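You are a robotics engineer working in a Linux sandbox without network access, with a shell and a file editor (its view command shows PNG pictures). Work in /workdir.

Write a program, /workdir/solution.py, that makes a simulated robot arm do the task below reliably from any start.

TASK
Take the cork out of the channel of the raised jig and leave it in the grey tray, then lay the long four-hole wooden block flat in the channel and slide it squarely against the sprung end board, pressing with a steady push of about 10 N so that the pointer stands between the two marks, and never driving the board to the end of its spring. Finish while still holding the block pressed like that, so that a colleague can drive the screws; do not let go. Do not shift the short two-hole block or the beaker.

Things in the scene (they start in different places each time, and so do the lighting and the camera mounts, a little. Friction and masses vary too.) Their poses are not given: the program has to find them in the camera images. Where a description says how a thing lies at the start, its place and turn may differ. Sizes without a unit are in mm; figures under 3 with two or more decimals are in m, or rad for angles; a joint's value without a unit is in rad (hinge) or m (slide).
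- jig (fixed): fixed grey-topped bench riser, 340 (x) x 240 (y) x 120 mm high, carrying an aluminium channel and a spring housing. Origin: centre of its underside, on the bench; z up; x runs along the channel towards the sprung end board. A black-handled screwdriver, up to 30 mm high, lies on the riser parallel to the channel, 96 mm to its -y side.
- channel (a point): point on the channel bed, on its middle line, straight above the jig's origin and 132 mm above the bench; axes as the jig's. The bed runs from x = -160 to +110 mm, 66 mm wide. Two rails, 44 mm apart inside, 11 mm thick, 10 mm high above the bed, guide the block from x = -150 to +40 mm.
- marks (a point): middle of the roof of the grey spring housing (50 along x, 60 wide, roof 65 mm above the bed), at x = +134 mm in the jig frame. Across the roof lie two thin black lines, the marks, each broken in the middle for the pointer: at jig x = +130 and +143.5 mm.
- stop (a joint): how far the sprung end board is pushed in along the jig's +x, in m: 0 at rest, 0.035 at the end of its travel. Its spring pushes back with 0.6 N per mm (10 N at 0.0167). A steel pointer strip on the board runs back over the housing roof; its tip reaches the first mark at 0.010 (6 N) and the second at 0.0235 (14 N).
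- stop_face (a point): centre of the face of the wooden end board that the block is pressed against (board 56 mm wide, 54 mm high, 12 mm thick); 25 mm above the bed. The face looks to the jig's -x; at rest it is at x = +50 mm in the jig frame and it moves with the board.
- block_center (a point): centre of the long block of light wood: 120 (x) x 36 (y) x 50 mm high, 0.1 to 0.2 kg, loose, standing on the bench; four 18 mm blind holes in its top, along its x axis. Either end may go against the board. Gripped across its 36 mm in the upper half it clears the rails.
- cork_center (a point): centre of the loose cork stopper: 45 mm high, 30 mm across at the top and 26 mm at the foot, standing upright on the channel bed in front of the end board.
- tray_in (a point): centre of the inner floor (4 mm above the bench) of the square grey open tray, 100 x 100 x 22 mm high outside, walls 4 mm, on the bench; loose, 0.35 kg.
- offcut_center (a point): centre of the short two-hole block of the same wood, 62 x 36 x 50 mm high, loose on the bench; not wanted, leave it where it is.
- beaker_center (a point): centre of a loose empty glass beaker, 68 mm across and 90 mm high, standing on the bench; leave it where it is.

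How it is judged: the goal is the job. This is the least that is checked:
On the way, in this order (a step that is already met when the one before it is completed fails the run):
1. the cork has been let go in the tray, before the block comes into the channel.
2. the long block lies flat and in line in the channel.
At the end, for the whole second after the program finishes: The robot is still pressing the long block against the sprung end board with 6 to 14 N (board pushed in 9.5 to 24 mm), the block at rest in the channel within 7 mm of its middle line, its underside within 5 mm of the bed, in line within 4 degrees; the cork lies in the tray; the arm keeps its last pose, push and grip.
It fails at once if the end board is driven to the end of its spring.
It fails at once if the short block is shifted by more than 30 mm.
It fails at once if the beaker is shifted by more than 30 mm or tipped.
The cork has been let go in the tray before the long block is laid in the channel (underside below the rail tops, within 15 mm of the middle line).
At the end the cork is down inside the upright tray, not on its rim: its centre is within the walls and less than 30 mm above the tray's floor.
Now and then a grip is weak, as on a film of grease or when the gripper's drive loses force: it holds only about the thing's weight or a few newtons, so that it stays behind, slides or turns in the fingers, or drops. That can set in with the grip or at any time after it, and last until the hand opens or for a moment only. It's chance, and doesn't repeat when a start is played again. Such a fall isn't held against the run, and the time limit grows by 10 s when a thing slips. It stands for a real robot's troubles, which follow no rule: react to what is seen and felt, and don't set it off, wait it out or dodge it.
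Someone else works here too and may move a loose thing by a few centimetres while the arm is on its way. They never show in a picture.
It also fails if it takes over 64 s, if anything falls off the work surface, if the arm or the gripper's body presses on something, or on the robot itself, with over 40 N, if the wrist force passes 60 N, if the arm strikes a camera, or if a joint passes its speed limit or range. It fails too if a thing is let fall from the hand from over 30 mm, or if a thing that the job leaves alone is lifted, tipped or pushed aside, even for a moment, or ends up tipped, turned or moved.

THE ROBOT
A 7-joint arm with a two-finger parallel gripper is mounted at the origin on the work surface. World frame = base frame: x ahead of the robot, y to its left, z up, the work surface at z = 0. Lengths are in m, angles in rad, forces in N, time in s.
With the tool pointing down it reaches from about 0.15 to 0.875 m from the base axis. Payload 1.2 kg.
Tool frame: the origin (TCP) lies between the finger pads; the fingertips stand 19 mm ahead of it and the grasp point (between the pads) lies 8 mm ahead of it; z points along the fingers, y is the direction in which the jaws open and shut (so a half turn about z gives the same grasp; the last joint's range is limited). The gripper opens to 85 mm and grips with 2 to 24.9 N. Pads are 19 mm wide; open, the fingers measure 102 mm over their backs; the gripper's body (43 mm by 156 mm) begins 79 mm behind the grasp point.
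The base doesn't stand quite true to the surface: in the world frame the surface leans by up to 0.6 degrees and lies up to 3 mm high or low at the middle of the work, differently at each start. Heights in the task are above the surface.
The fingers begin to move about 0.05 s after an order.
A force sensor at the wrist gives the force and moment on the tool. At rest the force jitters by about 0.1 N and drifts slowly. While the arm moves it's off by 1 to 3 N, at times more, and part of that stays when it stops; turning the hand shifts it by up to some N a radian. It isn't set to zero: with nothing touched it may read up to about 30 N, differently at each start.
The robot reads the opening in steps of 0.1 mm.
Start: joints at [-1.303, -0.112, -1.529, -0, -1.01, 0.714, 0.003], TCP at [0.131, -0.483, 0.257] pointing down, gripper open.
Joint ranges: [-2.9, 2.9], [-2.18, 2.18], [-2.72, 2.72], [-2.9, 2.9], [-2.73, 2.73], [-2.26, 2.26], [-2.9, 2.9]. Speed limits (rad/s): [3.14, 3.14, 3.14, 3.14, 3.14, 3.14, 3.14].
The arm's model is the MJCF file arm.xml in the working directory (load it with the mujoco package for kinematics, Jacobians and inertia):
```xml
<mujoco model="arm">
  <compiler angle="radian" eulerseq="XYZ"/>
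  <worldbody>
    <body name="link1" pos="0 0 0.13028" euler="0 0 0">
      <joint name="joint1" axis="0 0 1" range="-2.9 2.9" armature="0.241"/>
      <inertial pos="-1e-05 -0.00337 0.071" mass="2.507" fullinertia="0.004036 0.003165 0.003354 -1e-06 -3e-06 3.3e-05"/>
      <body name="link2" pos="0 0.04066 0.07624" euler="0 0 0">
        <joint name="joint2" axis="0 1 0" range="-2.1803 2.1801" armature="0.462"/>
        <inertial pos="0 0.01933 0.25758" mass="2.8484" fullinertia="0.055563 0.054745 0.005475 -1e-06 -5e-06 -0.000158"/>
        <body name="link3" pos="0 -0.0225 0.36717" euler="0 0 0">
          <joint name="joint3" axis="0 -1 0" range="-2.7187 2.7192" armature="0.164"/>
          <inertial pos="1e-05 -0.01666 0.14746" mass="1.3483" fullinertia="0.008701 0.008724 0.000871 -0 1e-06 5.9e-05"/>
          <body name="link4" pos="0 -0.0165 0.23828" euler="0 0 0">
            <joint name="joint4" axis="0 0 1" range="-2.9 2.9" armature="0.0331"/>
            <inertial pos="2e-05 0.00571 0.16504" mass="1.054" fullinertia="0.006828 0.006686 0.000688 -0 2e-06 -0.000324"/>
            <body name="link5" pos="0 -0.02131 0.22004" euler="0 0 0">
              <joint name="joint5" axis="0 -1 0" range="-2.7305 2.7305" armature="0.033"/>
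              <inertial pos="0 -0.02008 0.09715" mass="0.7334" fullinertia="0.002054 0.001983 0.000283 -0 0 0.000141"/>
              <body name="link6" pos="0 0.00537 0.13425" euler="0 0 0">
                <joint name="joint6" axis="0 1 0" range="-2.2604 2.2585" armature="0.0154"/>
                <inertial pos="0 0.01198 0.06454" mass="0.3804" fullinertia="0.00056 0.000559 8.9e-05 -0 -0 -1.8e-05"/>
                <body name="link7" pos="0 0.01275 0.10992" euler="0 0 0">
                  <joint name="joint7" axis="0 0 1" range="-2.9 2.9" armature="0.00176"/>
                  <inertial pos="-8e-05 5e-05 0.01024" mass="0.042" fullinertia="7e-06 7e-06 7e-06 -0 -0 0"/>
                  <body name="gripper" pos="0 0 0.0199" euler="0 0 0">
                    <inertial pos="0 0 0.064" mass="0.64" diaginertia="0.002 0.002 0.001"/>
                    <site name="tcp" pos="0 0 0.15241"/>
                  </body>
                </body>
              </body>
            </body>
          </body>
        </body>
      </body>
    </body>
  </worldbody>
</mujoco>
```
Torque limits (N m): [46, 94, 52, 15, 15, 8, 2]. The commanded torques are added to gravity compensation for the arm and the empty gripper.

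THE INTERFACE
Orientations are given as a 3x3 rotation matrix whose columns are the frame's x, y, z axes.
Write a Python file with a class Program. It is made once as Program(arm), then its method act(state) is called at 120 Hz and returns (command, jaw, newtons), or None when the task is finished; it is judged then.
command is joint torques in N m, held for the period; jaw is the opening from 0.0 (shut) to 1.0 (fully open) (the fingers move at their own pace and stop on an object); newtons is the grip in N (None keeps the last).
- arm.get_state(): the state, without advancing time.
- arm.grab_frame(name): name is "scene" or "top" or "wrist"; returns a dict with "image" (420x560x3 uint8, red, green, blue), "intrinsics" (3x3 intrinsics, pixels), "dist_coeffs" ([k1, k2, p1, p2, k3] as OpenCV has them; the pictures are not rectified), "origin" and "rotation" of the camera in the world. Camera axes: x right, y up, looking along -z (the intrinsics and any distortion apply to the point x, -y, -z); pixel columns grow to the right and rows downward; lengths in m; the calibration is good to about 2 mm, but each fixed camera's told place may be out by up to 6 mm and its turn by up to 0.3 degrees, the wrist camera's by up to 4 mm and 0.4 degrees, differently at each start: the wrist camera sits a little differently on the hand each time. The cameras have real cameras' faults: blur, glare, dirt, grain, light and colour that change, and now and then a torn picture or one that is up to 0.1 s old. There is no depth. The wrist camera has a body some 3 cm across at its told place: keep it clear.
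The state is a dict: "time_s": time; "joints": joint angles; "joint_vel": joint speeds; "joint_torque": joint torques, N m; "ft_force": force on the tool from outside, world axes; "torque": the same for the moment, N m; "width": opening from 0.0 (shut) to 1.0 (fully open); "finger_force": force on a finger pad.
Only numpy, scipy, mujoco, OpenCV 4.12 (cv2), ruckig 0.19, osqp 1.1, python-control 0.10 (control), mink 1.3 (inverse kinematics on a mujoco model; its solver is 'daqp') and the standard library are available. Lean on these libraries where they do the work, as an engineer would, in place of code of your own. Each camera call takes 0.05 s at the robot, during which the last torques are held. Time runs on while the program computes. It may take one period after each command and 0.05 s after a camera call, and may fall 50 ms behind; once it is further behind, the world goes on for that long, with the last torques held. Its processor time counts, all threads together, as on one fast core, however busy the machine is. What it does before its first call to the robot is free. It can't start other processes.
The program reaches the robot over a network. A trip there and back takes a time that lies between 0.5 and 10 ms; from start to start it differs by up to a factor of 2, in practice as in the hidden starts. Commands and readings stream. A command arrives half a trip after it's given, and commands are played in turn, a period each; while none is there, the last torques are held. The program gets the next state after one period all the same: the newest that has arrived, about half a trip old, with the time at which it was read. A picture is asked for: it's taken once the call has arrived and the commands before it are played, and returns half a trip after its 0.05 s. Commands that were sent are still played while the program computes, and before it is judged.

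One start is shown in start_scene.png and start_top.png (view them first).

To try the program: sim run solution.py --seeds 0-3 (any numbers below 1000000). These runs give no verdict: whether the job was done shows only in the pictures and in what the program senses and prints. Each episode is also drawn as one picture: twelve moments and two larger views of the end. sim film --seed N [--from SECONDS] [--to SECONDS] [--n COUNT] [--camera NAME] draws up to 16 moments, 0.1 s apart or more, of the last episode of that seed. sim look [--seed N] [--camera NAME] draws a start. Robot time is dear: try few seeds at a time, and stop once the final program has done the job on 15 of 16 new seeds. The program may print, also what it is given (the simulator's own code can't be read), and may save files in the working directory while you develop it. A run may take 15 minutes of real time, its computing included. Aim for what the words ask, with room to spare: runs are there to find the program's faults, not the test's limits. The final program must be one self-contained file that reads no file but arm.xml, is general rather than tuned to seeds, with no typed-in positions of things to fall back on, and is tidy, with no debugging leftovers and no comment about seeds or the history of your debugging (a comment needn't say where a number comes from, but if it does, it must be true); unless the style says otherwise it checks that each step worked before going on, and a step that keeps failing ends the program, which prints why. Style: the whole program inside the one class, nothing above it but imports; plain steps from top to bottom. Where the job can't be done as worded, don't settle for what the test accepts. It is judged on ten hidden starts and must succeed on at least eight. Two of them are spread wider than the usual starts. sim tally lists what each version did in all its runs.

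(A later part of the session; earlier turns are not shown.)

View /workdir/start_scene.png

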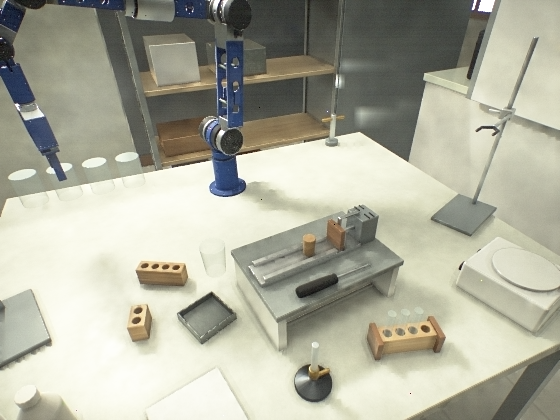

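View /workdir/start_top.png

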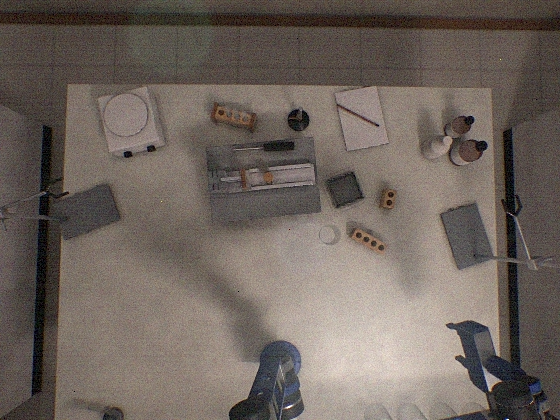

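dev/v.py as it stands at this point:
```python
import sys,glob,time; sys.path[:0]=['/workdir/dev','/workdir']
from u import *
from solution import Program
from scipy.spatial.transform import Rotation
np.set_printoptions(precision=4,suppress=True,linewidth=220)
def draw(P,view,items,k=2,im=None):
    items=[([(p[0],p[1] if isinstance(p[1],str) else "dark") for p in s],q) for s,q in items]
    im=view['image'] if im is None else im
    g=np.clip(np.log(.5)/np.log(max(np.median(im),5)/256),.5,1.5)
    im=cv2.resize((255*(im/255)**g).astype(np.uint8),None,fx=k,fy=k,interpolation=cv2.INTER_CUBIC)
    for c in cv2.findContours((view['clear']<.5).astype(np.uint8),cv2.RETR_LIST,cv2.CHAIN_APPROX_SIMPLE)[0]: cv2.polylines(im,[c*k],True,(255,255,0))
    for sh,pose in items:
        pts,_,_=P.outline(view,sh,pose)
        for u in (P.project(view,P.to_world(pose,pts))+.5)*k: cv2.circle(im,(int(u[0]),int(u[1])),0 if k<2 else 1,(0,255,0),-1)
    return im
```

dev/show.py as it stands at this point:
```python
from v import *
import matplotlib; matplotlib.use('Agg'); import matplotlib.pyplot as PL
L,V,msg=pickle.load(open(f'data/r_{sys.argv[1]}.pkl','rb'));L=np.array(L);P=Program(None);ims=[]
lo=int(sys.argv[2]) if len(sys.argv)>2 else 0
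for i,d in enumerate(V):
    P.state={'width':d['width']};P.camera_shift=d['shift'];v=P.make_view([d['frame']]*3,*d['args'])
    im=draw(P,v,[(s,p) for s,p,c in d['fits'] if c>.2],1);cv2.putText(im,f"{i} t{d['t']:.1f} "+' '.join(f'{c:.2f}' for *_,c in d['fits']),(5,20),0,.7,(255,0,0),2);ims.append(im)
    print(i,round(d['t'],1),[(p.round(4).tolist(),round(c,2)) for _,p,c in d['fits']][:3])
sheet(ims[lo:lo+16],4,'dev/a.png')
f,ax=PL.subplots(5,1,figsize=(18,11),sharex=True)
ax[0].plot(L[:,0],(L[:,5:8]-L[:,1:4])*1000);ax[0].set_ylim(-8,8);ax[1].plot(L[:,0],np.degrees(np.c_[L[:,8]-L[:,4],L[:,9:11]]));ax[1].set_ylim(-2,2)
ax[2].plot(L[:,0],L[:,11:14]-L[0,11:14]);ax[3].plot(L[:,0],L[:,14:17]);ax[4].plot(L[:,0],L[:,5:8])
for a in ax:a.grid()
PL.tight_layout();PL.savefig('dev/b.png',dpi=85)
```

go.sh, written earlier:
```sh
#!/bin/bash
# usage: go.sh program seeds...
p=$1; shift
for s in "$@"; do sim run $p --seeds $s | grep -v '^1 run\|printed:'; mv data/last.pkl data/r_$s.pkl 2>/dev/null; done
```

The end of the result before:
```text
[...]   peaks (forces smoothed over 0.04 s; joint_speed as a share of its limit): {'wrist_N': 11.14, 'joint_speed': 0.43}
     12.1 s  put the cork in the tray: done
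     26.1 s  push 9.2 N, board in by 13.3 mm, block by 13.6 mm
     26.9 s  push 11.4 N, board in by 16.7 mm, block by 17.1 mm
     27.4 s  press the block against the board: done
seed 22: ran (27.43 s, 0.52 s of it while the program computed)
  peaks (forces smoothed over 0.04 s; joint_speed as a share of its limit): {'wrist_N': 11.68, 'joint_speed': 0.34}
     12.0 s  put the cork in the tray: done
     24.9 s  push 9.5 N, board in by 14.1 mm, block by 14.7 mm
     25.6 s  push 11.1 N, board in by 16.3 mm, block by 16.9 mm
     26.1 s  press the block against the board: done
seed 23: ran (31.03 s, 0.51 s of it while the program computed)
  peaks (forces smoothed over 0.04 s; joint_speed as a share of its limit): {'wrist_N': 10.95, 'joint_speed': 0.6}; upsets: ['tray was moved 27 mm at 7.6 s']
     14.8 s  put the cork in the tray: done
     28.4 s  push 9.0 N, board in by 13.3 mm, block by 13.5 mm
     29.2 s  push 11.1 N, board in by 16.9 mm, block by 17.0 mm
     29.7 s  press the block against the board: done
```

```bash
cd /workdir; cat > dev/st.py <<'E'
from v import *
P=Program(None)
for sd in sys.argv[1:]:
  L,V,msg=pickle.load(open(f'data/r_{sd}.pkl','rb'));L=np.array(L);S={}
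  for i,d in enumerate(V):
    for sh,q,c in d['fits']:
        n=[k for k,v in P.shapes.items() if len(v)==len(sh) and np.array_equal(v[0][0],sh[0][0])][0]
        S.setdefault(('T' if i==0 else '')+n,[]).append(c)
        if n=='holes': b=q
  j=V[-1]['jig']
  print(sd,{k:round(float(max(v) if k=='Tjig' else min(v)),2) for k,v in S.items()},(P.to_local(j,b[:3])*1000).round(1),np.degrees(b[3:5]-j[3:5]).round(1),'rev %.2f'%min(S['Tjig']))
E
python dev/st.py 0 2 5 7 $(seq 12 23)
inj(){ echo "[$2,$3,\"$4\"]" > dev/inj.json; dev/go.sh dev/inj.py $1 | grep -v 'survey the bench: done\|camera: done\|jig: done\|drawn'; }
inj 9 0.028 2.0 drop; inj 24 0.028 1.65 drop; inj 25 0.036 7.4 weak; inj 26 0.036 2.4 weak; inj 27 0.036 1.5 drop
```

```text
0 {'Tjig': 0.6, 'Ttray': 0.79, 'Tblock': 0.85, 'fingertips': 0.6, 'jig': 0.37, 'cork': 0.59, 'tray': 0.6, 'block': 0.81, 'holes': 0.8, 'board': 0.63} [  7.8  -1.4 133.6] [ 0.2 -0.2] rev 0.30
2 {'Tjig': 0.78, 'Ttray': 0.85, 'Tblock': 0.85, 'fingertips': 0.65, 'jig': 0.64, 'cork': 0.71, 'tray': 0.64, 'block': 0.78, 'holes': 0.8, 'board': 0.51} [  8.1  -1.4 134.6] [ 0.  -0.4] rev 0.46
5 {'Tjig': 0.68, 'Ttray': 0.83, 'Tblock': 0.87, 'fingertips': 0.61, 'jig': 0.71, 'cork': 0.77, 'tray': 0.7, 'block': 0.81, 'holes': 0.63, 'board': 0.53} [  9.5  -0.8 134.8] [ 0.1 -0.2] rev 0.32
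7 {'Tjig': 0.7, 'Ttray': 0.83, 'Tblock': 0.85, 'fingertips': 0.63, 'jig': 0.63, 'cork': 0.71, 'tray': 0.57, 'block': 0.81, 'holes': 0.83, 'board': 0.49} [  9.6  -0.8 134. ] [-0.2 -0.2] rev 0.42
12 {'Tjig': 0.71, 'Ttray': 0.82, 'Tblock': 0.83, 'fingertips': 0.65, 'jig': 0.69, 'cork': 0.74, 'tray': 0.62, 'block': 0.78, 'holes': 0.76, 'board': 0.68} [  6.7  -0.3 132.8] [-0.1  0.1] rev 0.55
13 {'Tjig': 0.7, 'Ttray': 0.84, 'Tblock': 0.84, 'fingertips': 0.64, 'jig': 0.65, 'cork': 0.75, 'tray': 0.65, 'block': 0.83, 'holes': 0.81, 'board': 0.5} [  6.5  -0.6 133.8] [0.  0.1] rev 0.44
14 {'Tjig': 0.71, 'Ttray': 0.82, 'Tblock': 0.87, 'fingertips': 0.64, 'jig': 0.65, 'cork': 0.7, 'tray': 0.48, 'block': 0.79, 'holes': 0.79, 'board': 0.55} [  8.8   0.4 132.6] [-0.1  0.1] rev 0.36
15 {'Tjig': 0.77, 'Ttray': 0.86, 'Tblock': 0.85, 'fingertips': 0.63, 'jig': 0.69, 'cork': 0.63, 'tray': 0.66, 'block': 0.78, 'holes': 0.88, 'board': 0.54} [  7.9  -0.7 134.6] [ 0.  -0.1] rev 0.45
16 {'Tjig': 0.68, 'Ttray': 0.84, 'Tblock': 0.84, 'fingertips': 0.65, 'jig': 0.59, 'cork': 0.64, 'tray': 0.61, 'block': 0.82, 'holes': 0.87, 'board': 0.59} [  7.4  -0.1 133.1] [0.1 0. ] rev 0.40
17 {'Tjig': 0.72, 'Ttray': 0.85, 'Tblock': 0.88, 'fingertips': 0.62, 'jig': 0.73, 'cork': 0.76, 'tray': 0.76, 'block': 0.83, 'holes': 0.8, 'board': 0.54} [ 10.8  -1.5 135.3] [ 0.4 -0.6] rev 0.41
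18 {'Tjig': 0.71, 'Ttray': 0.79, 'Tblock': 0.87, 'fingertips': 0.63, 'jig': 0.68, 'cork': 0.72, 'tray': 0.59, 'block': 0.82, 'holes': 0.79, 'board': 0.53} [  7.9  -1.8 135.4] [ 0.1 -0.4] rev 0.39
19 {'Tjig': 0.71, 'Ttray': 0.86, 'Tblock': 0.84, 'fingertips': 0.67, 'jig': 0.7, 'cork': 0.57, 'tray': 0.64, 'block': 0.74, 'holes': 0.84, 'board': 0.62} [  8.5  -1.9 134.8] [-0.  -0.5] rev 0.54
20 {'Tjig': 0.73, 'Ttray': 0.86, 'Tblock': 0.86, 'fingertips': 0.62, 'jig': 0.66, 'cork': 0.71, 'tray': 0.59, 'block': 0.77, 'holes': 0.74, 'board': 0.5} [  8.   -0.8 133.5] [-0.2  0.2] rev 0.53
21 {'Tjig': 0.67, 'Ttray': 0.86, 'Tblock': 0.84, 'fingertips': 0.61, 'jig': 0.66, 'cork': 0.75, 'tray': 0.77, 'block': 0.81, 'holes': 0.83, 'board': 0.53} [  8.   -0.3 133.1] [-0.1 -0. ] rev 0.30
22 {'Tjig': 0.71, 'Ttray': 0.86, 'Tblock': 0.83, 'fingertips': 0.63, 'jig': 0.7, 'cork': 0.77, 'tray': 0.69, 'block': 0.84, 'holes': 0.84, 'board': 0.64} [  6.7  -0.1 132.7] [-0.2 -0.3] rev 0.43
23 {'Tjig': 0.72, 'Ttray': 0.77, 'Tblock': 0.83, 'fingertips': 0.63, 'jig': 0.47, 'cork': 0.66, 'tray': 0.48, 'block': 0.8, 'holes': 0.84, 'board': 0.44} [  7.   -1.3 133.4] [0.1 0.4] rev 0.48
seed 9: ran (30.01 s, 0.48 s of it while the program computed)
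  peaks (forces smoothed over 0.04 s; joint_speed as a share of its limit): {'wrist_N': 10.74, 'joint_speed': 0.47}; upsets: ['tray was moved 22 mm at 7.9 s']
    INJECT 8.3417 [ 0.608 -0.168  0.196  1.731]
     10.7 s  put the cork in the tray: the cork fell
     13.3 s  put the cork in the tray: done
     27.5 s  push 9.5 N, board in by 14.7 mm, block by 14.9 mm
     28.2 s  push 10.3 N, board in by 16.6 mm, block by 16.7 mm
     28.7 s  press the block against the board: done
seed 24: ran (29.13 s, 0.56 s of it while the program computed)
  peaks (forces smoothed over 0.04 s; joint_speed as a share of its limit): {'wrist_N': 13.01, 'joint_speed': 0.43}; upsets: ['tray was moved 35 mm at 8.1 s']
    INJECT 8.1917 [ 0.515 -0.093  0.206  1.564]
     10.0 s  put the cork in the tray: the cork fell
     12.1 s  put the cork in the tray: done
     26.6 s  push 10.8 N, board in by 12.2 mm, block by 14.7 mm
     27.3 s  push 11.9 N, board in by 14.3 mm, block by 16.8 mm
     27.8 s  press the block against the board: done
seed 25: ran (35.44 s, 0.53 s of it while the program computed)
  peaks (forces smoothed over 0.04 s; joint_speed as a share of its limit): {'wrist_N': 10.96, 'joint_speed': 0.37}
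     11.4 s  put the cork in the tray: done
     23.5 s  push 9.9 N, board in by 14.0 mm, block by 14.5 mm
    INJECT 23.7083 [0.546 0.032 0.166 1.482]
     26.4 s  press the block against the board: the block has slipped in the fingers
     32.9 s  push 9.1 N, board in by 14.3 mm, block by 14.6 mm
     33.6 s  push 10.4 N, board in by 16.5 mm, block by 16.8 mm
     34.1 s  press the block against the board: done
seed 26: ran (36.56 s, 0.48 s of it while the program computed)
  peaks (forces smoothed over 0.04 s; joint_speed as a share of its limit): {'wrist_N': 10.49, 'joint_speed': 0.34}
     14.8 s  put the cork in the tray: done
    INJECT 22.2417 [ 0.492 -0.26   0.204  1.4  ]
     29.4 s  press the block against the board: the block has slipped in the fingers
     34.0 s  push 9.3 N, board in by 13.9 mm, block by 14.6 mm
     34.7 s  push 10.2 N, board in by 16.0 mm, block by 16.8 mm
     35.3 s  press the block against the board: done
seed 27: ran (31.57 s, 0.87 s of it while the program computed)
  peaks (forces smoothed over 0.04 s; joint_speed as a share of its limit): {'wrist_N': 6.47, 'joint_speed': 0.43}; upsets: ['tray was moved 32 mm at 8.7 s']
     15.1 s  put the cork in the tray: done
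    INJECT 22.3917 [ 0.495 -0.359  0.149 -0.624]
     29.8 s  giving up: cannot see the block lying anywhere in a way that it can be used
```

```bash
cd /workdir; python dev/show.py 27 4 | cut -c1-120; cp dev/a.png dev/a27.png;  python dev/show.py 26 3 | cut -c1-120; cp dev/a.png dev/a26.png; python dev/show.py 24 2 | cut -c1-200
```

View /workdir/dev/a27.png

View /workdir/dev/a26.png

View /workdir/dev/a.png

```text
0 0.2 [([0.4116, 0.2432, 0.0, 1.4517, 0.0, 0.0], np.float64(0.81)), ([0.4194, 0.3067, 0.0, 4.5871, 0.0, 0.0], np.float64
1 1.0 [([0.1308, -0.4772, 0.2464, -1.3024, 0.0023, 0.003], np.float64(0.62))]
2 3.7 [([0.4086, 0.2474, -0.0017, 1.4497, 0.0, 0.0], np.float64(0.69)), ([0.4058, 0.2496, 0.1303, 0.0, 0.0, 0.0], np.flo
3 5.1 [([0.4061, 0.2489, 0.1304, 0.0, 0.0, 0.0], np.float64(0.73))]
4 10.5 [([0.5892, -0.124, -0.0004, 0.5899, 0.0, 0.0], np.float64(0.67))]
5 12.6 [([0.5862, -0.1191, -0.0002, 0.5925, 0.0, 0.0], np.float64(0.62))]
6 15.1 [([0.5869, -0.1203, 0.0005, 0.6009, 0.0, 0.0], np.float64(0.63)), ([0.586, -0.1177, 0.0033, 0.0, 0.0, 0.0], np.fl
7 18.6 [([0.4948, -0.3598, -0.0003, 2.5149, 0.0, 0.0], np.float64(0.79))]
8 19.5 [([0.4947, -0.3592, -0.0013, 2.5171, 0.0, 0.0], np.float64(0.8))]
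9 21.8 [([0.4948, -0.3585, 0.0414, -0.6231, -0.0037, 0.0005], np.float64(0.77))]
10 26.8 [([0.3743, -0.2686, -0.0002, 0.9043, 0.0, 0.0], np.float64(0.29))]
11 29.8 [([0.4971, 0.1884, -0.0002, 1.3915, 0.0, 0.0], np.float64(0.69))]
0 0.2 [([0.5287, 0.1994, 0.0, 1.6869, 0.0, 0.0], np.float64(0.76)), ([0.5231, 0.2501, 0.0, 4.8261, 0.0, 0.0], np.float64
1 1.0 [([0.1304, -0.4744, 0.247, -1.3084, -0.0003, 0.0029], np.float64(0.61))]
2 3.8 [([0.5347, 0.1997, -0.0044, 1.6867, 0.0, 0.0], np.float64(0.62)), ([0.5356, 0.1905, 0.1275, 0.0, 0.0, 0.0], np.flo
3 5.2 [([0.5355, 0.1912, 0.1271, 0.0, 0.0, 0.0], np.float64(0.64))]
4 10.3 [([0.5477, -0.0818, -0.0003, 0.7068, 0.0, 0.0], np.float64(0.54))]
5 12.2 [([0.5415, -0.0751, -0.0008, 0.6962, 0.0, 0.0], np.float64(0.55))]
6 14.8 [([0.541, -0.0738, -0.001, 0.6992, 0.0, 0.0], np.float64(0.57)), ([0.5412, -0.0737, 0.0028, 0.0, 0.0, 0.0], np.fl
7 17.5 [([0.4801, -0.3666, -0.0013, 1.3295, 0.0, 0.0], np.float64(0.81))]
8 18.5 [([0.4803, -0.3666, -0.0019, 1.3288, 0.0, 0.0], np.float64(0.77))]
9 20.8 [([0.4807, -0.3665, 0.0415, 1.3353, 0.0005, -0.001], np.float64(0.75))]
10 25.0 [([0.538, 0.16, 0.1677, 1.6844, -0.0046, 0.0023], np.float64(0.74))]
11 26.9 [([0.5377, 0.172, 0.1275, 1.6897, 0.0036, 0.0018], np.float64(0.73))]
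12 27.2 [([0.5378, 0.1719, 0.1273, 1.6889, 0.0048, 0.0013], np.float64(0.72)), ([0.5354, 0.2004, -0.0047, 1.6867, 0.0, 0
13 27.8 [([0.5378, 0.1719, 0.1274, 1.6894, 0.005, 0.0011], np.float64(0.72))]
14 29.8 [([0.5363, 0.1832, 0.1284, 1.6773, 0.0, 0.0], np.float64(0.75))]
15 31.5 [([0.5362, 0.1832, 0.1283, 1.6801, 0.0004, 0.0004], np.float64(0.73))]
16 32.2 [([0.5384, 0.1721, 0.1283, 1.6854, 0.0006, 0.0005], np.float64(0.74)), ([0.5354, 0.2004, -0.0047, 1.6867, 0.0, 0
17 34.0 [([0.5341, 0.2048, 0.1282, 1.6889, 0.0024, -0.0008], np.float64(0.73)), ([0.5337, 0.2142, -0.0043, 1.6867, 0.0, 
18 34.7 [([0.5338, 0.207, 0.1282, 1.6889, 0.0028, -0.0005], np.float64(0.73)), ([0.5334, 0.2163, -0.0043, 1.6867, 0.0, 0
0 0.2 [([0.4447, 0.2292, 0.0, 1.564, 0.0, 0.0], np.float64(0.75)), ([0.4447, 0.229, 0.0, 4.7053, 0.0, 0.0], np.float64(0.35)), ([0.5473, -0.227, 0.0, 0.009, 0.0, 0.0], np.float64(0.78))]
1 1.1 [([0.1371, -0.4781, 0.2461, -1.3021, 0.0025, 0.0029], np.float64(0.61))]
2 3.8 [([0.4497, 0.2222, -0.0031, 1.5639, 0.0, 0.0], np.float64(0.56)), ([0.4488, 0.1867, 0.1289, 0.0, 0.0, 0.0], np.float64(0.65))]
3 5.2 [([0.4486, 0.1867, 0.1292, 0.0, 0.0, 0.0], np.float64(0.55))]
4 10.0 [([0.5242, -0.264, -0.0001, 1.0321, 0.0, 0.0], np.float64(0.72))]
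5 12.1 [([0.5224, -0.255, -0.0011, 0.0093, 0.0, 0.0], np.float64(0.61)), ([0.5272, -0.2611, 0.0008, 0.9925, 0.0, 0.0], np.float64(0.71))]
6 15.5 [([0.4973, -0.4048, -0.0005, 2.215, 0.0, 0.0], np.float64(0.73))]
7 16.5 [([0.4971, -0.4047, -0.0022, 2.2173, 0.0, 0.0], np.float64(0.72))]
8 18.8 [([0.4967, -0.4045, 0.0388, -0.9267, -0.0008, -0.0006], np.float64(0.62))]
9 22.4 [([0.45, 0.1824, 0.1683, 1.5588, -0.0067, -0.0019], np.float64(0.77))]
10 24.4 [([0.4492, 0.1935, 0.1311, 1.5659, -0.0023, 0.0022], np.float64(0.61))]
11 24.7 [([0.4492, 0.1935, 0.131, 1.5658, -0.0023, 0.0022], np.float64(0.61)), ([0.4499, 0.2231, -0.0008, 1.5639, 0.0, 0.0], np.float64(0.45))]
12 26.6 [([0.4514, 0.2279, 0.1311, 1.5636, -0.0008, -0.0047], np.float64(0.61)), ([0.4504, 0.2353, -0.0016, 1.5639, 0.0, 0.0], np.float64(0.44))]
13 27.3 [([0.4514, 0.2299, 0.1311, 1.5634, -0.0003, -0.0047], np.float64(0.61)), ([0.4502, 0.2374, -0.0014, 1.5639, 0.0, 0.0], np.float64(0.44))]
```

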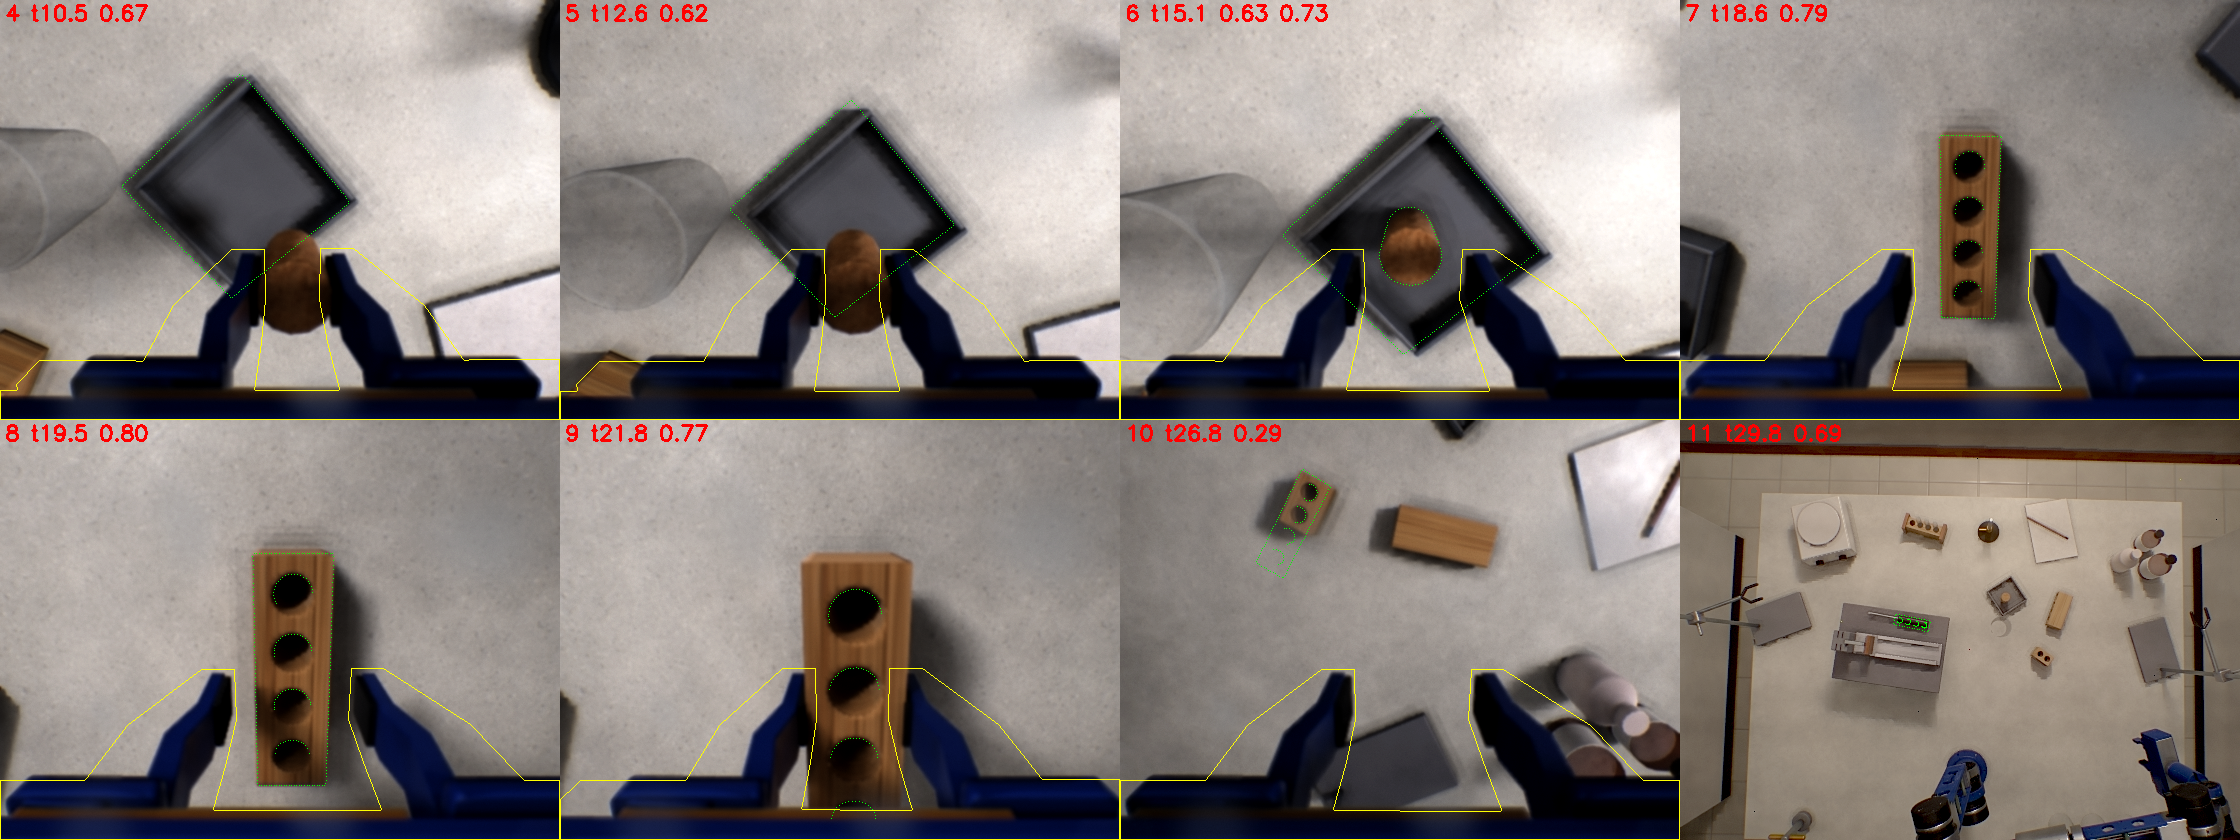

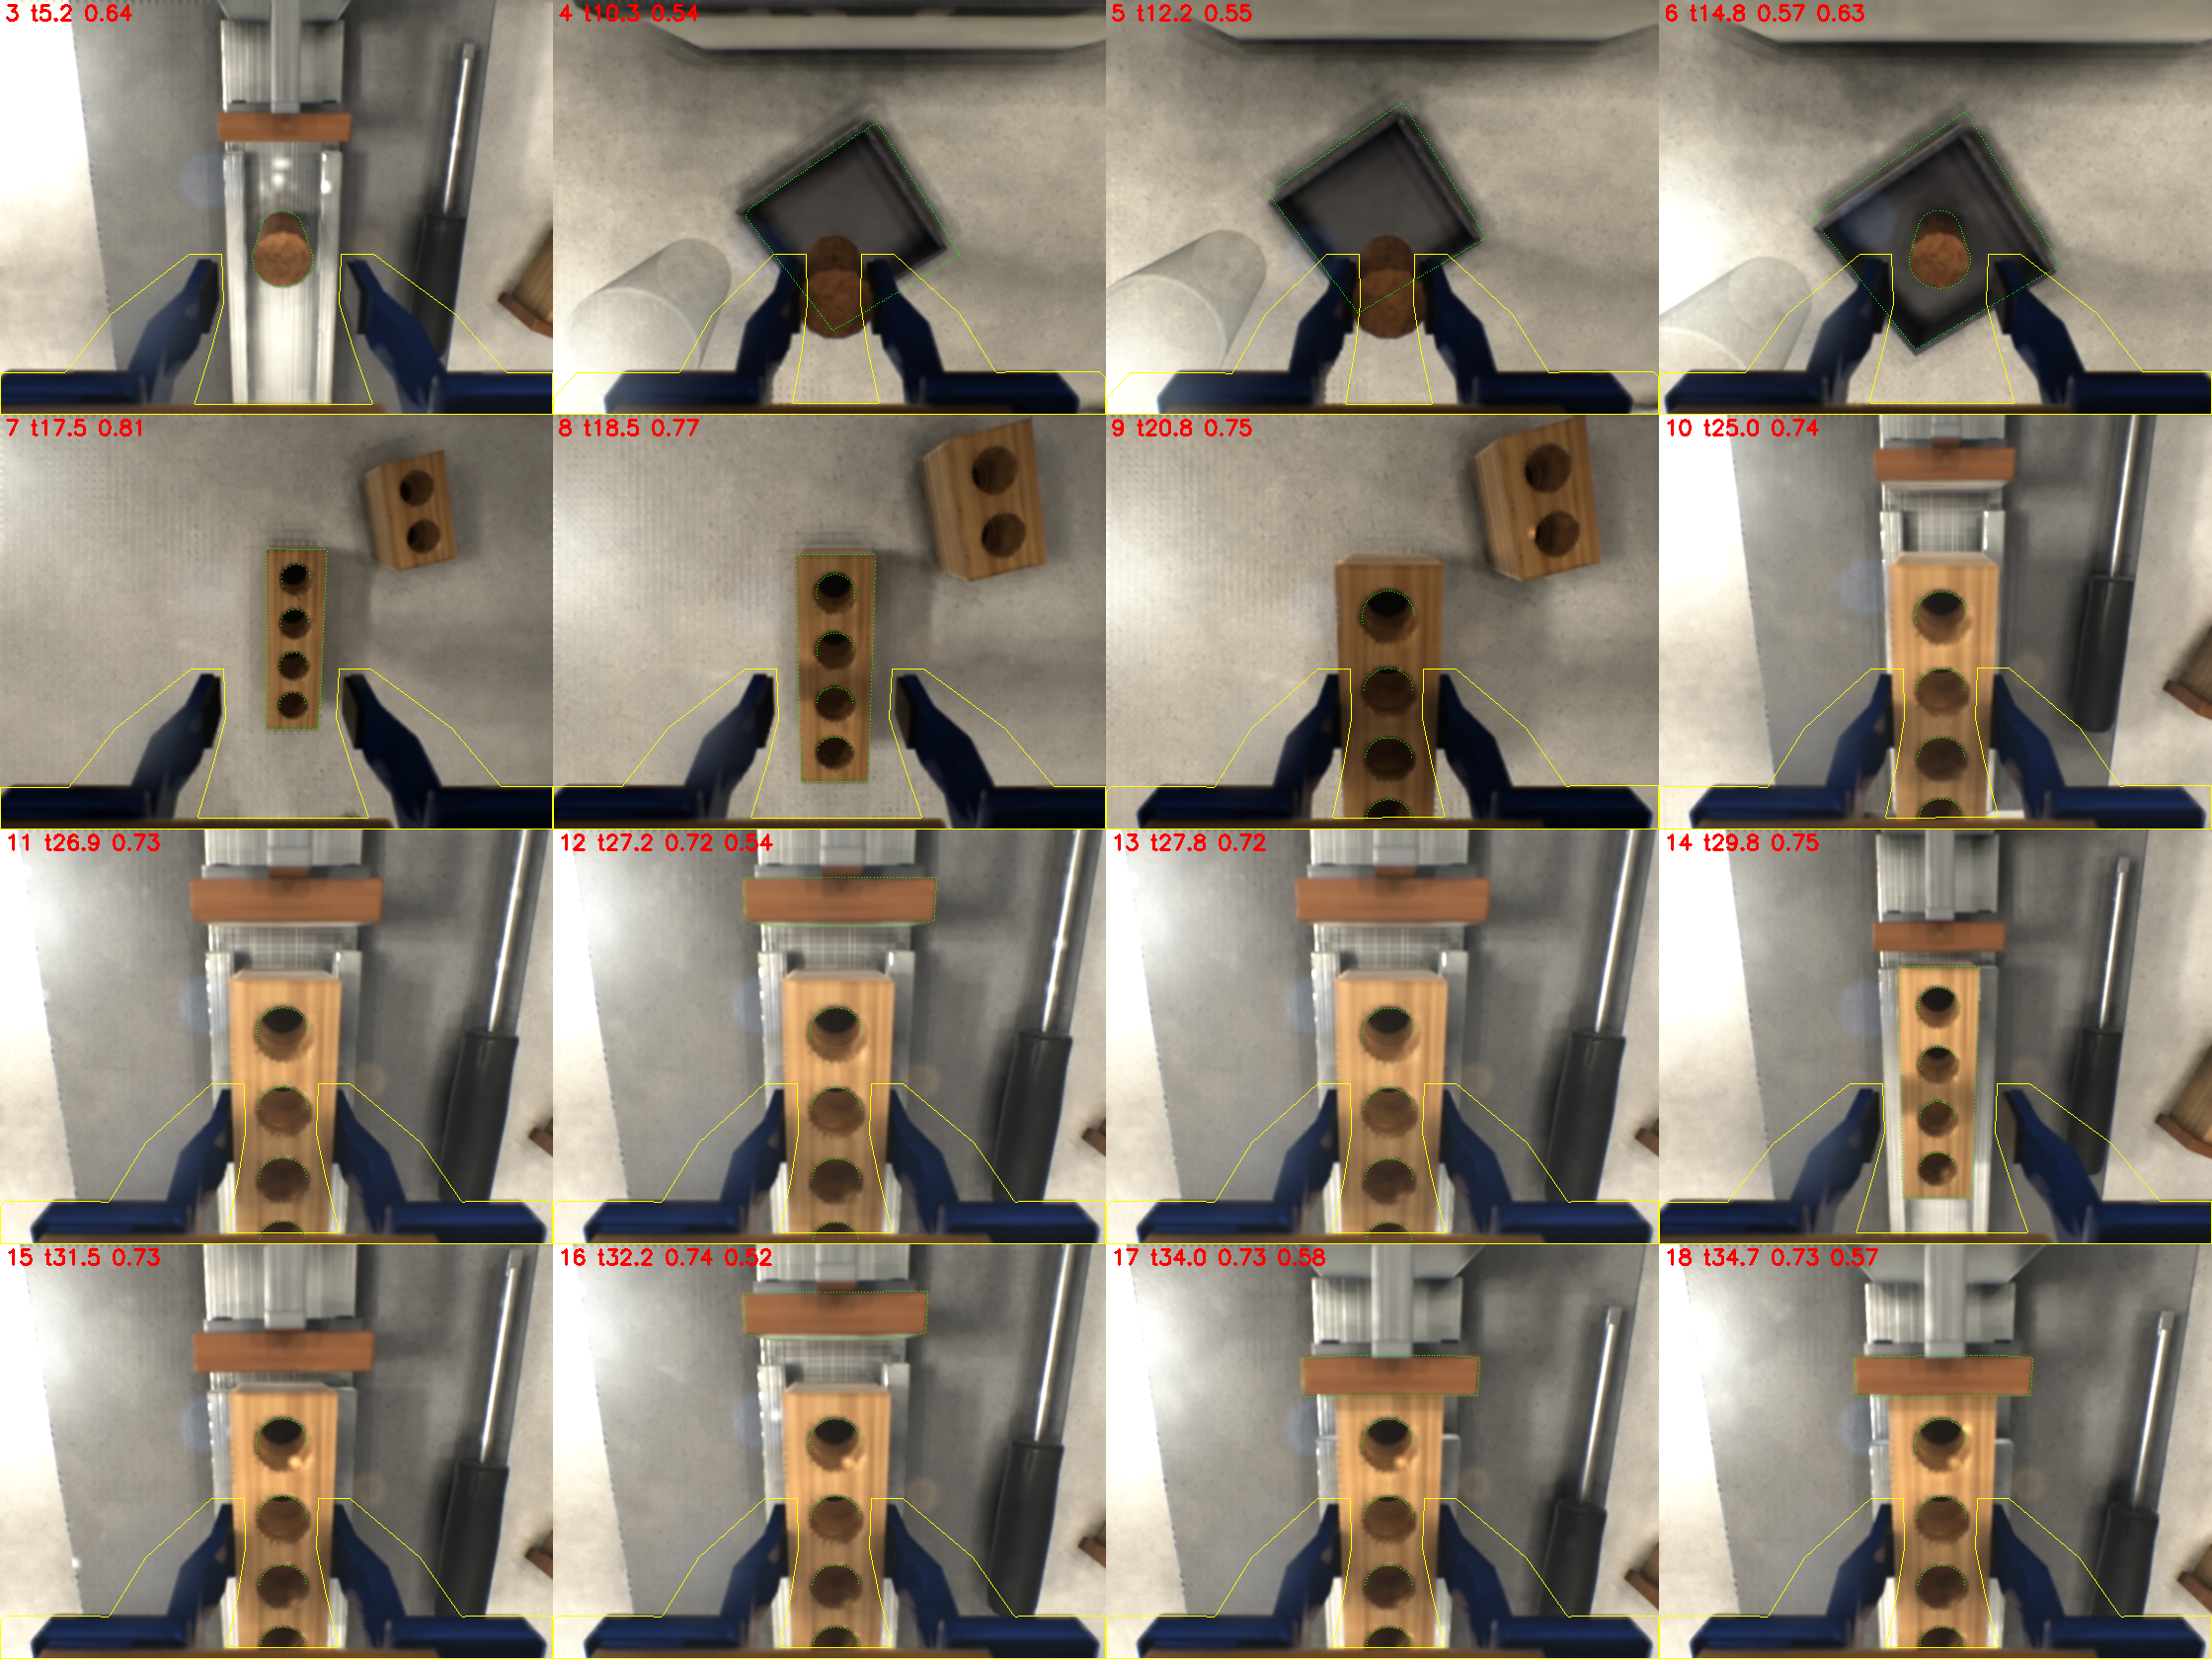

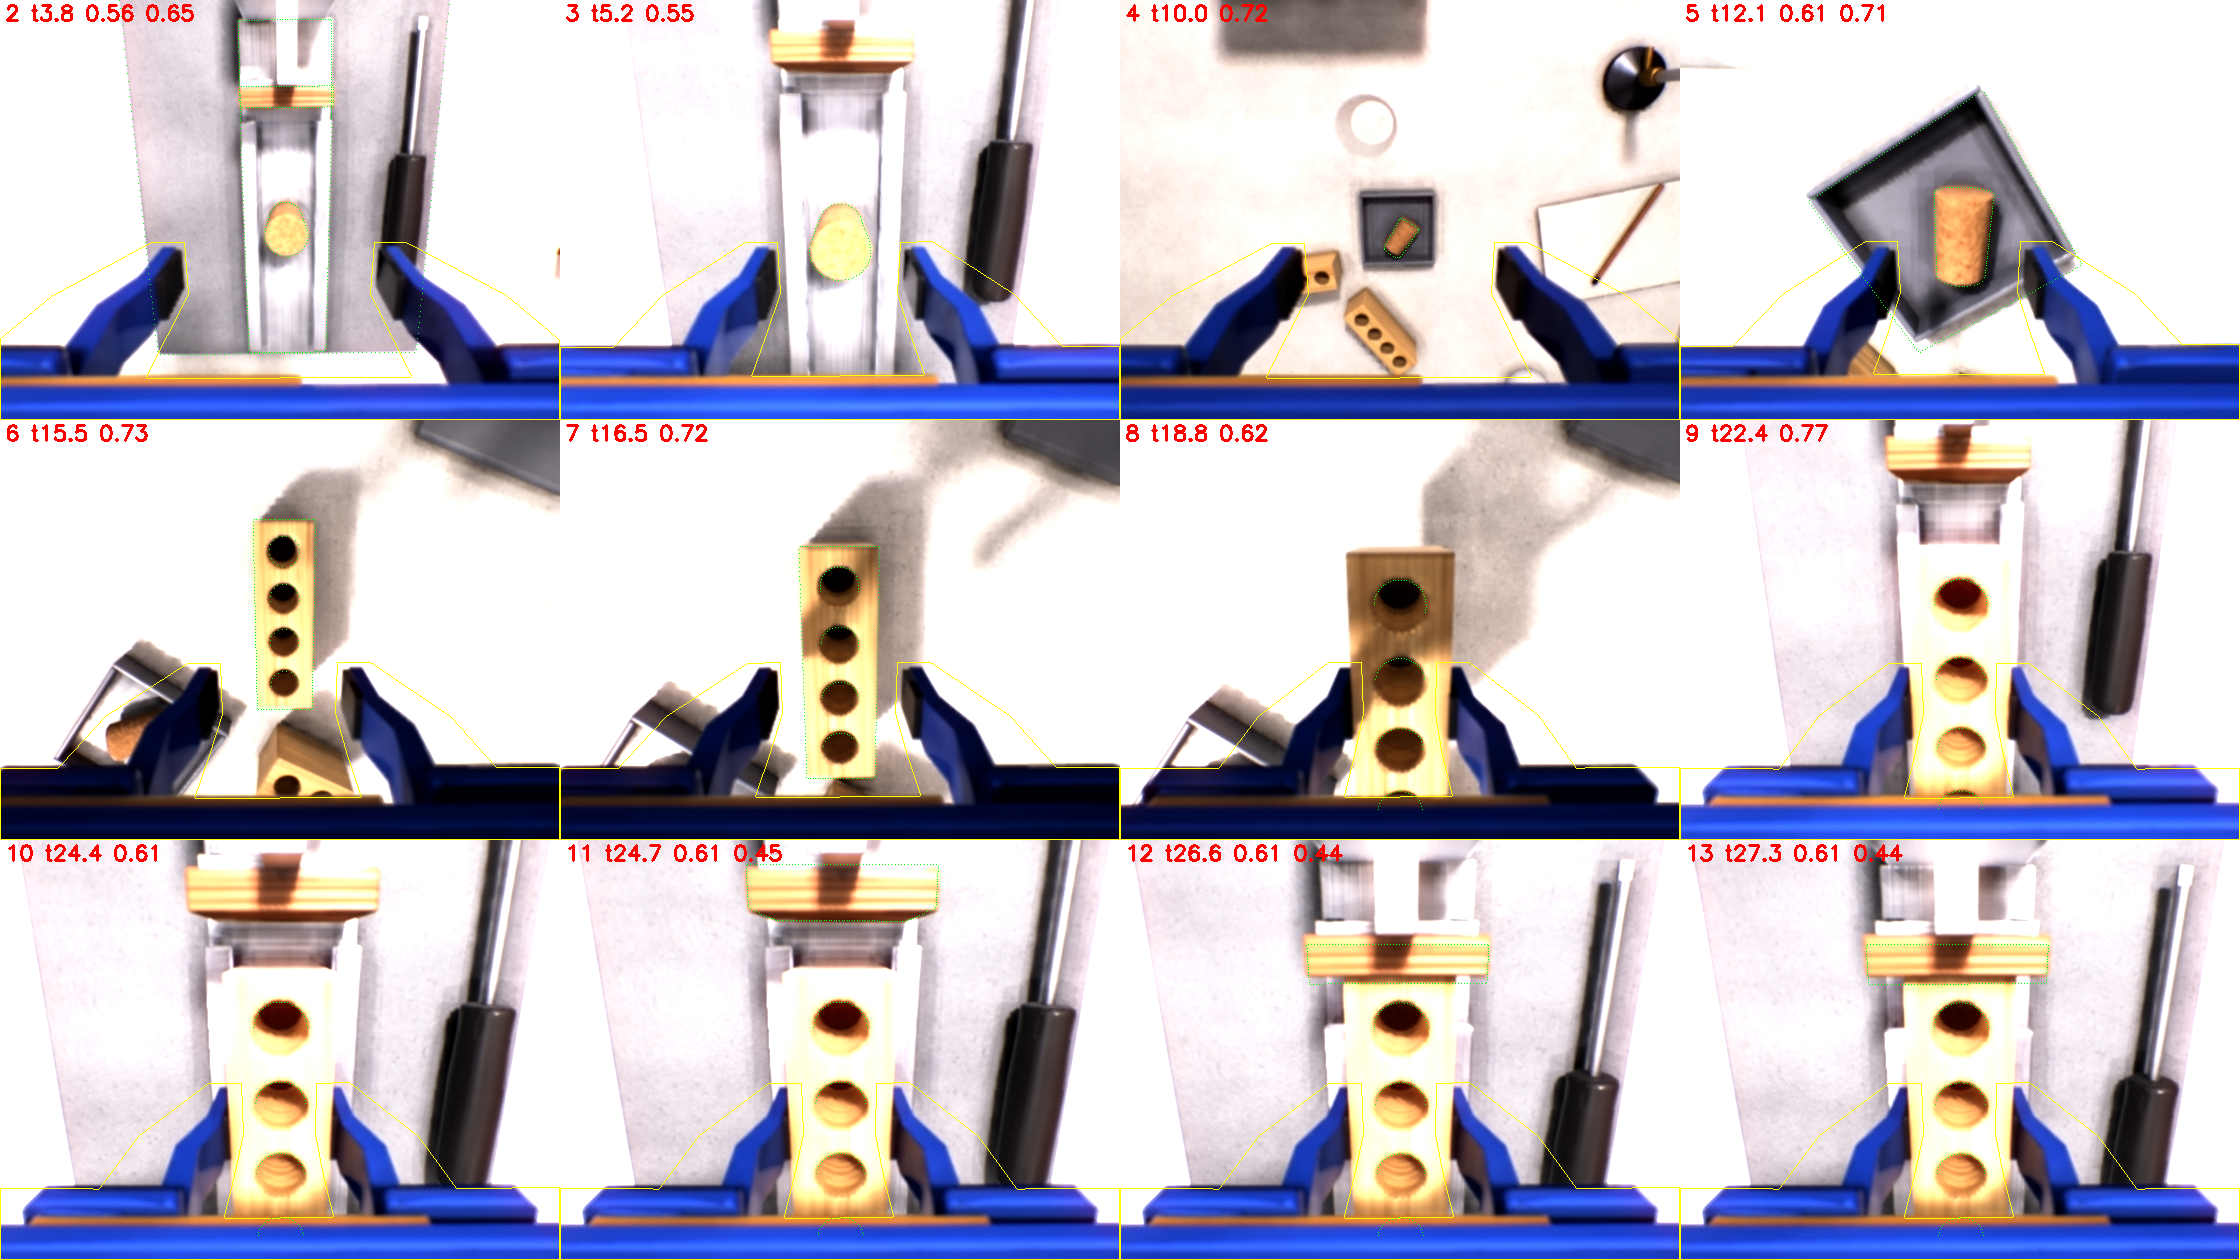

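```bash
cd /workdir; cat > dev/t8.py <<'E'
from v import *
P=Program(None);rng=np.random.default_rng(0);out={}
def best(v,n,g,reach,step):
    F=[P.refine(v,n,p,[.005,.005,.002,.1*(n!='cork'),0,0]) for p in P.search(v,n,np.r_[g[:3],0,0,0],reach,P.turns(*P.YAWS[n]),step,3)]
    return max(F,key=lambda a:a[1])
for sd in [0,2,5,7,*range(12,28)]:
  L,V,msg=pickle.load(open(f'data/r_{sd}.pkl','rb'));row={}
  for i,d in enumerate(V):
    if i<2 or d['args'][0] is None: continue
    P.state={'width':d['width']};P.camera_shift=d['shift']
    for sh,q,c in d['fits']:
      n=[k for k,v in P.shapes.items() if len(v)==len(sh) and np.array_equal(v[0][0],sh[0][0])][0]
      if c<.36 or n in('board','lying cork'): continue
      for gi,g in enumerate((1,1.3,.5)):
        im=np.clip(d['frame']['image']*float(g)+(g<1)*rng.normal(0,3,(420,560,3)),0,255).astype(np.uint8)
        v=P.make_view([dict(d['frame'],image=im)]*3,*d['args'])
        if n=='holes': p,s=P.refine(v,n,np.r_[P.to_world(v['hand'],[0,0,-.035]),v['hand'][3:]],[.004,.003,.003,.02,.02,0],(14,8,4,2,2))
        elif n=='jig': p,s=P.locate(v,n,d['jig'],.025,[d['jig'][3]],.002,[.005,.005,.004,.007,0,0])
        else: p,s=best(v,n,q,.06,.002)
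        r=row.setdefault(n,[[1,0] for _ in range(3)])[gi];r[0]=min(r[0],s);r[1]=max(r[1],np.linalg.norm(p[:2]-q[:2])*1000)
        if n=='cork' and i==2:
            far=P.to_world(d['jig'],[-.05,.075,.132]); r=row.setdefault('nocork',[[0,0] for _ in range(3)])[gi]; r[0]=best(v,n,far,.02,.002)[1]
  print(sd,' | '.join(k+' '+' '.join(f'{a:.2f}/{b:.0f}' for a,b in r) for k,r in row.items()))
E
python dev/t8.py
```

```text
0 jig 0.37/0 0.19/4 0.39/0 | cork 0.59/0 0.40/3 0.59/0 | nocork 0.05/0 0.02/0 0.12/0 | tray 0.60/0 0.52/8 0.59/0 | block 0.81/0 0.75/0 0.80/0 | holes 0.80/0 0.78/0 0.79/0
2 jig 0.64/0 0.64/0 0.63/0 | cork 0.71/0 0.69/0 0.70/1 | nocork 0.08/0 0.10/0 0.17/0 | tray 0.72/4 0.72/4 0.71/4 | block 0.79/0 0.79/0 0.79/0 | holes 0.80/0 0.80/0 0.78/0
5 jig 0.71/0 0.72/0 0.69/0 | cork 0.77/0 0.77/1 0.74/1 | nocork 0.07/0 0.07/0 0.21/0 | tray 0.76/1 0.76/1 0.72/1 | block 0.82/0 0.83/1 0.78/0 | holes 0.63/0 0.63/0 0.62/0
7 jig 0.63/0 0.59/0 0.62/0 | cork 0.71/0 0.71/0 0.69/0 | nocork 0.07/0 0.07/0 0.15/0 | tray 0.63/9 0.64/9 0.63/9 | block 0.82/0 0.82/0 0.81/0 | holes 0.83/0 0.83/0 0.81/0
12 jig 0.69/0 0.69/0 0.67/0 | cork 0.75/1 0.75/1 0.73/1 | nocork 0.05/0 0.06/0 0.23/0 | tray 0.66/10 0.67/10 0.60/0 | block 0.77/0 0.78/0 0.74/0 | holes 0.76/0 0.77/0 0.68/0
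13 jig 0.65/0 0.64/0 0.64/0 | cork 0.74/1 0.74/1 0.72/1 | nocork 0.05/0 0.06/0 0.16/0 | tray 0.60/11 0.61/11 0.58/11 | block 0.83/0 0.84/0 0.81/0 | holes 0.81/0 0.81/0 0.80/0
14 jig 0.65/0 0.59/0 0.64/0 | cork 0.71/0 0.67/1 0.70/0 | nocork 0.06/0 0.07/0 0.15/0 | tray 0.49/3 0.50/1 0.47/3 | block 0.80/0 0.80/0 0.79/0 | holes 0.79/0 0.80/0 0.79/0
15 jig 0.69/0 0.60/0 0.68/0 | cork 0.63/1 0.60/1 0.61/1 | nocork 0.05/0 0.05/0 0.15/0 | tray 0.68/0 0.68/0 0.67/0 | block 0.78/0 0.78/0 0.79/0 | holes 0.88/0 0.88/0 0.86/0
16 jig 0.59/0 0.57/0 0.58/0 | cork 0.66/0 0.66/1 0.65/0 | nocork 0.04/0 0.04/0 0.17/0 | tray 0.61/0 0.61/0 0.60/0 | block 0.83/0 0.84/0 0.81/0 | holes 0.87/0 0.87/0 0.85/0
17 jig 0.73/0 0.73/0 0.71/0 | cork 0.76/1 0.76/1 0.73/1 | nocork 0.07/0 0.07/0 0.18/0 | tray 0.70/4 0.71/4 0.68/4 | block 0.83/0 0.84/0 0.80/0 | holes 0.80/0 0.81/0 0.78/0
18 jig 0.68/0 0.69/0 0.66/0 | cork 0.72/1 0.73/1 0.68/1 | nocork 0.10/0 0.10/0 0.20/0 | tray 0.58/0 0.59/0 0.60/5 | block 0.82/0 0.83/0 0.78/0 | holes 0.79/0 0.80/0 0.76/0
19 jig 0.70/0 0.70/0 0.69/0 | cork 0.57/1 0.56/1 0.58/1 | nocork 0.05/0 0.05/0 0.24/0 | tray 0.64/1 0.65/1 0.61/1 | block 0.72/0 0.71/0 0.77/0 | holes 0.84/0 0.85/0 0.80/0
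20 jig 0.66/0 0.67/0 0.65/0 | cork 0.73/0 0.73/1 0.71/1 | nocork 0.05/0 0.05/0 0.18/0 | tray 0.56/13 0.57/13 0.54/13 | block 0.77/0 0.78/0 0.75/0 | holes 0.74/0 0.75/0 0.68/0
21 jig 0.66/0 0.66/0 0.64/0 | cork 0.75/1 0.75/1 0.73/1 | nocork 0.07/0 0.07/0 0.20/0 | tray 0.77/0 0.78/0 0.74/0 | block 0.81/0 0.82/0 0.79/0 | holes 0.83/0 0.84/0 0.76/0
22 jig 0.70/0 0.71/0 0.69/0 | cork 0.77/1 0.77/1 0.73/1 | nocork 0.08/0 0.08/0 0.21/0 | tray 0.69/0 0.70/0 0.67/0 | block 0.84/0 0.85/0 0.80/0 | holes 0.84/0 0.85/0 0.81/0
23 jig 0.47/0 0.31/0 0.46/0 | cork 0.66/1 0.47/1 0.64/1 | nocork 0.09/0 0.07/0 0.14/0 | tray 0.50/1 0.47/1 0.49/1 | block 0.80/0 0.80/0 0.79/1 | holes 0.84/0 0.84/0 0.83/0
24 jig 0.56/0 0.16/2 0.55/0 | cork 0.55/0 0.29/1 0.54/0 | nocork 0.06/0 0.02/0 0.13/0 | tray 0.63/0 0.57/4 0.62/0 | block 0.74/0 0.61/0 0.74/0 | holes 0.61/0 0.58/0 0.60/0
25 jig 0.55/0 0.54/0 0.54/0 | cork 0.72/1 0.73/1 0.70/1 | nocork 0.06/0 0.06/0 0.18/0 | tray 0.64/1 0.65/1 0.62/1 | block 0.78/0 0.76/0 0.77/0 | holes 0.50/0 0.44/0 0.49/0
26 jig 0.62/0 0.59/0 0.61/0 | cork 0.64/0 0.64/1 0.61/0 | nocork 0.07/0 0.07/0 0.17/0 | tray 0.53/10 0.53/10 0.52/10 | block 0.75/0 0.75/0 0.74/0 | holes 0.72/0 0.73/0 0.71/0
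27 jig 0.69/0 0.64/0 0.68/0 | cork 0.73/0 0.66/0 0.71/0 | nocork 0.07/0 0.07/0 0.14/0 | tray 0.63/1 0.63/1 0.61/1 | block 0.79/0 0.79/0 0.78/0 | holes 0.77/0 0.78/0 0.75/0
```

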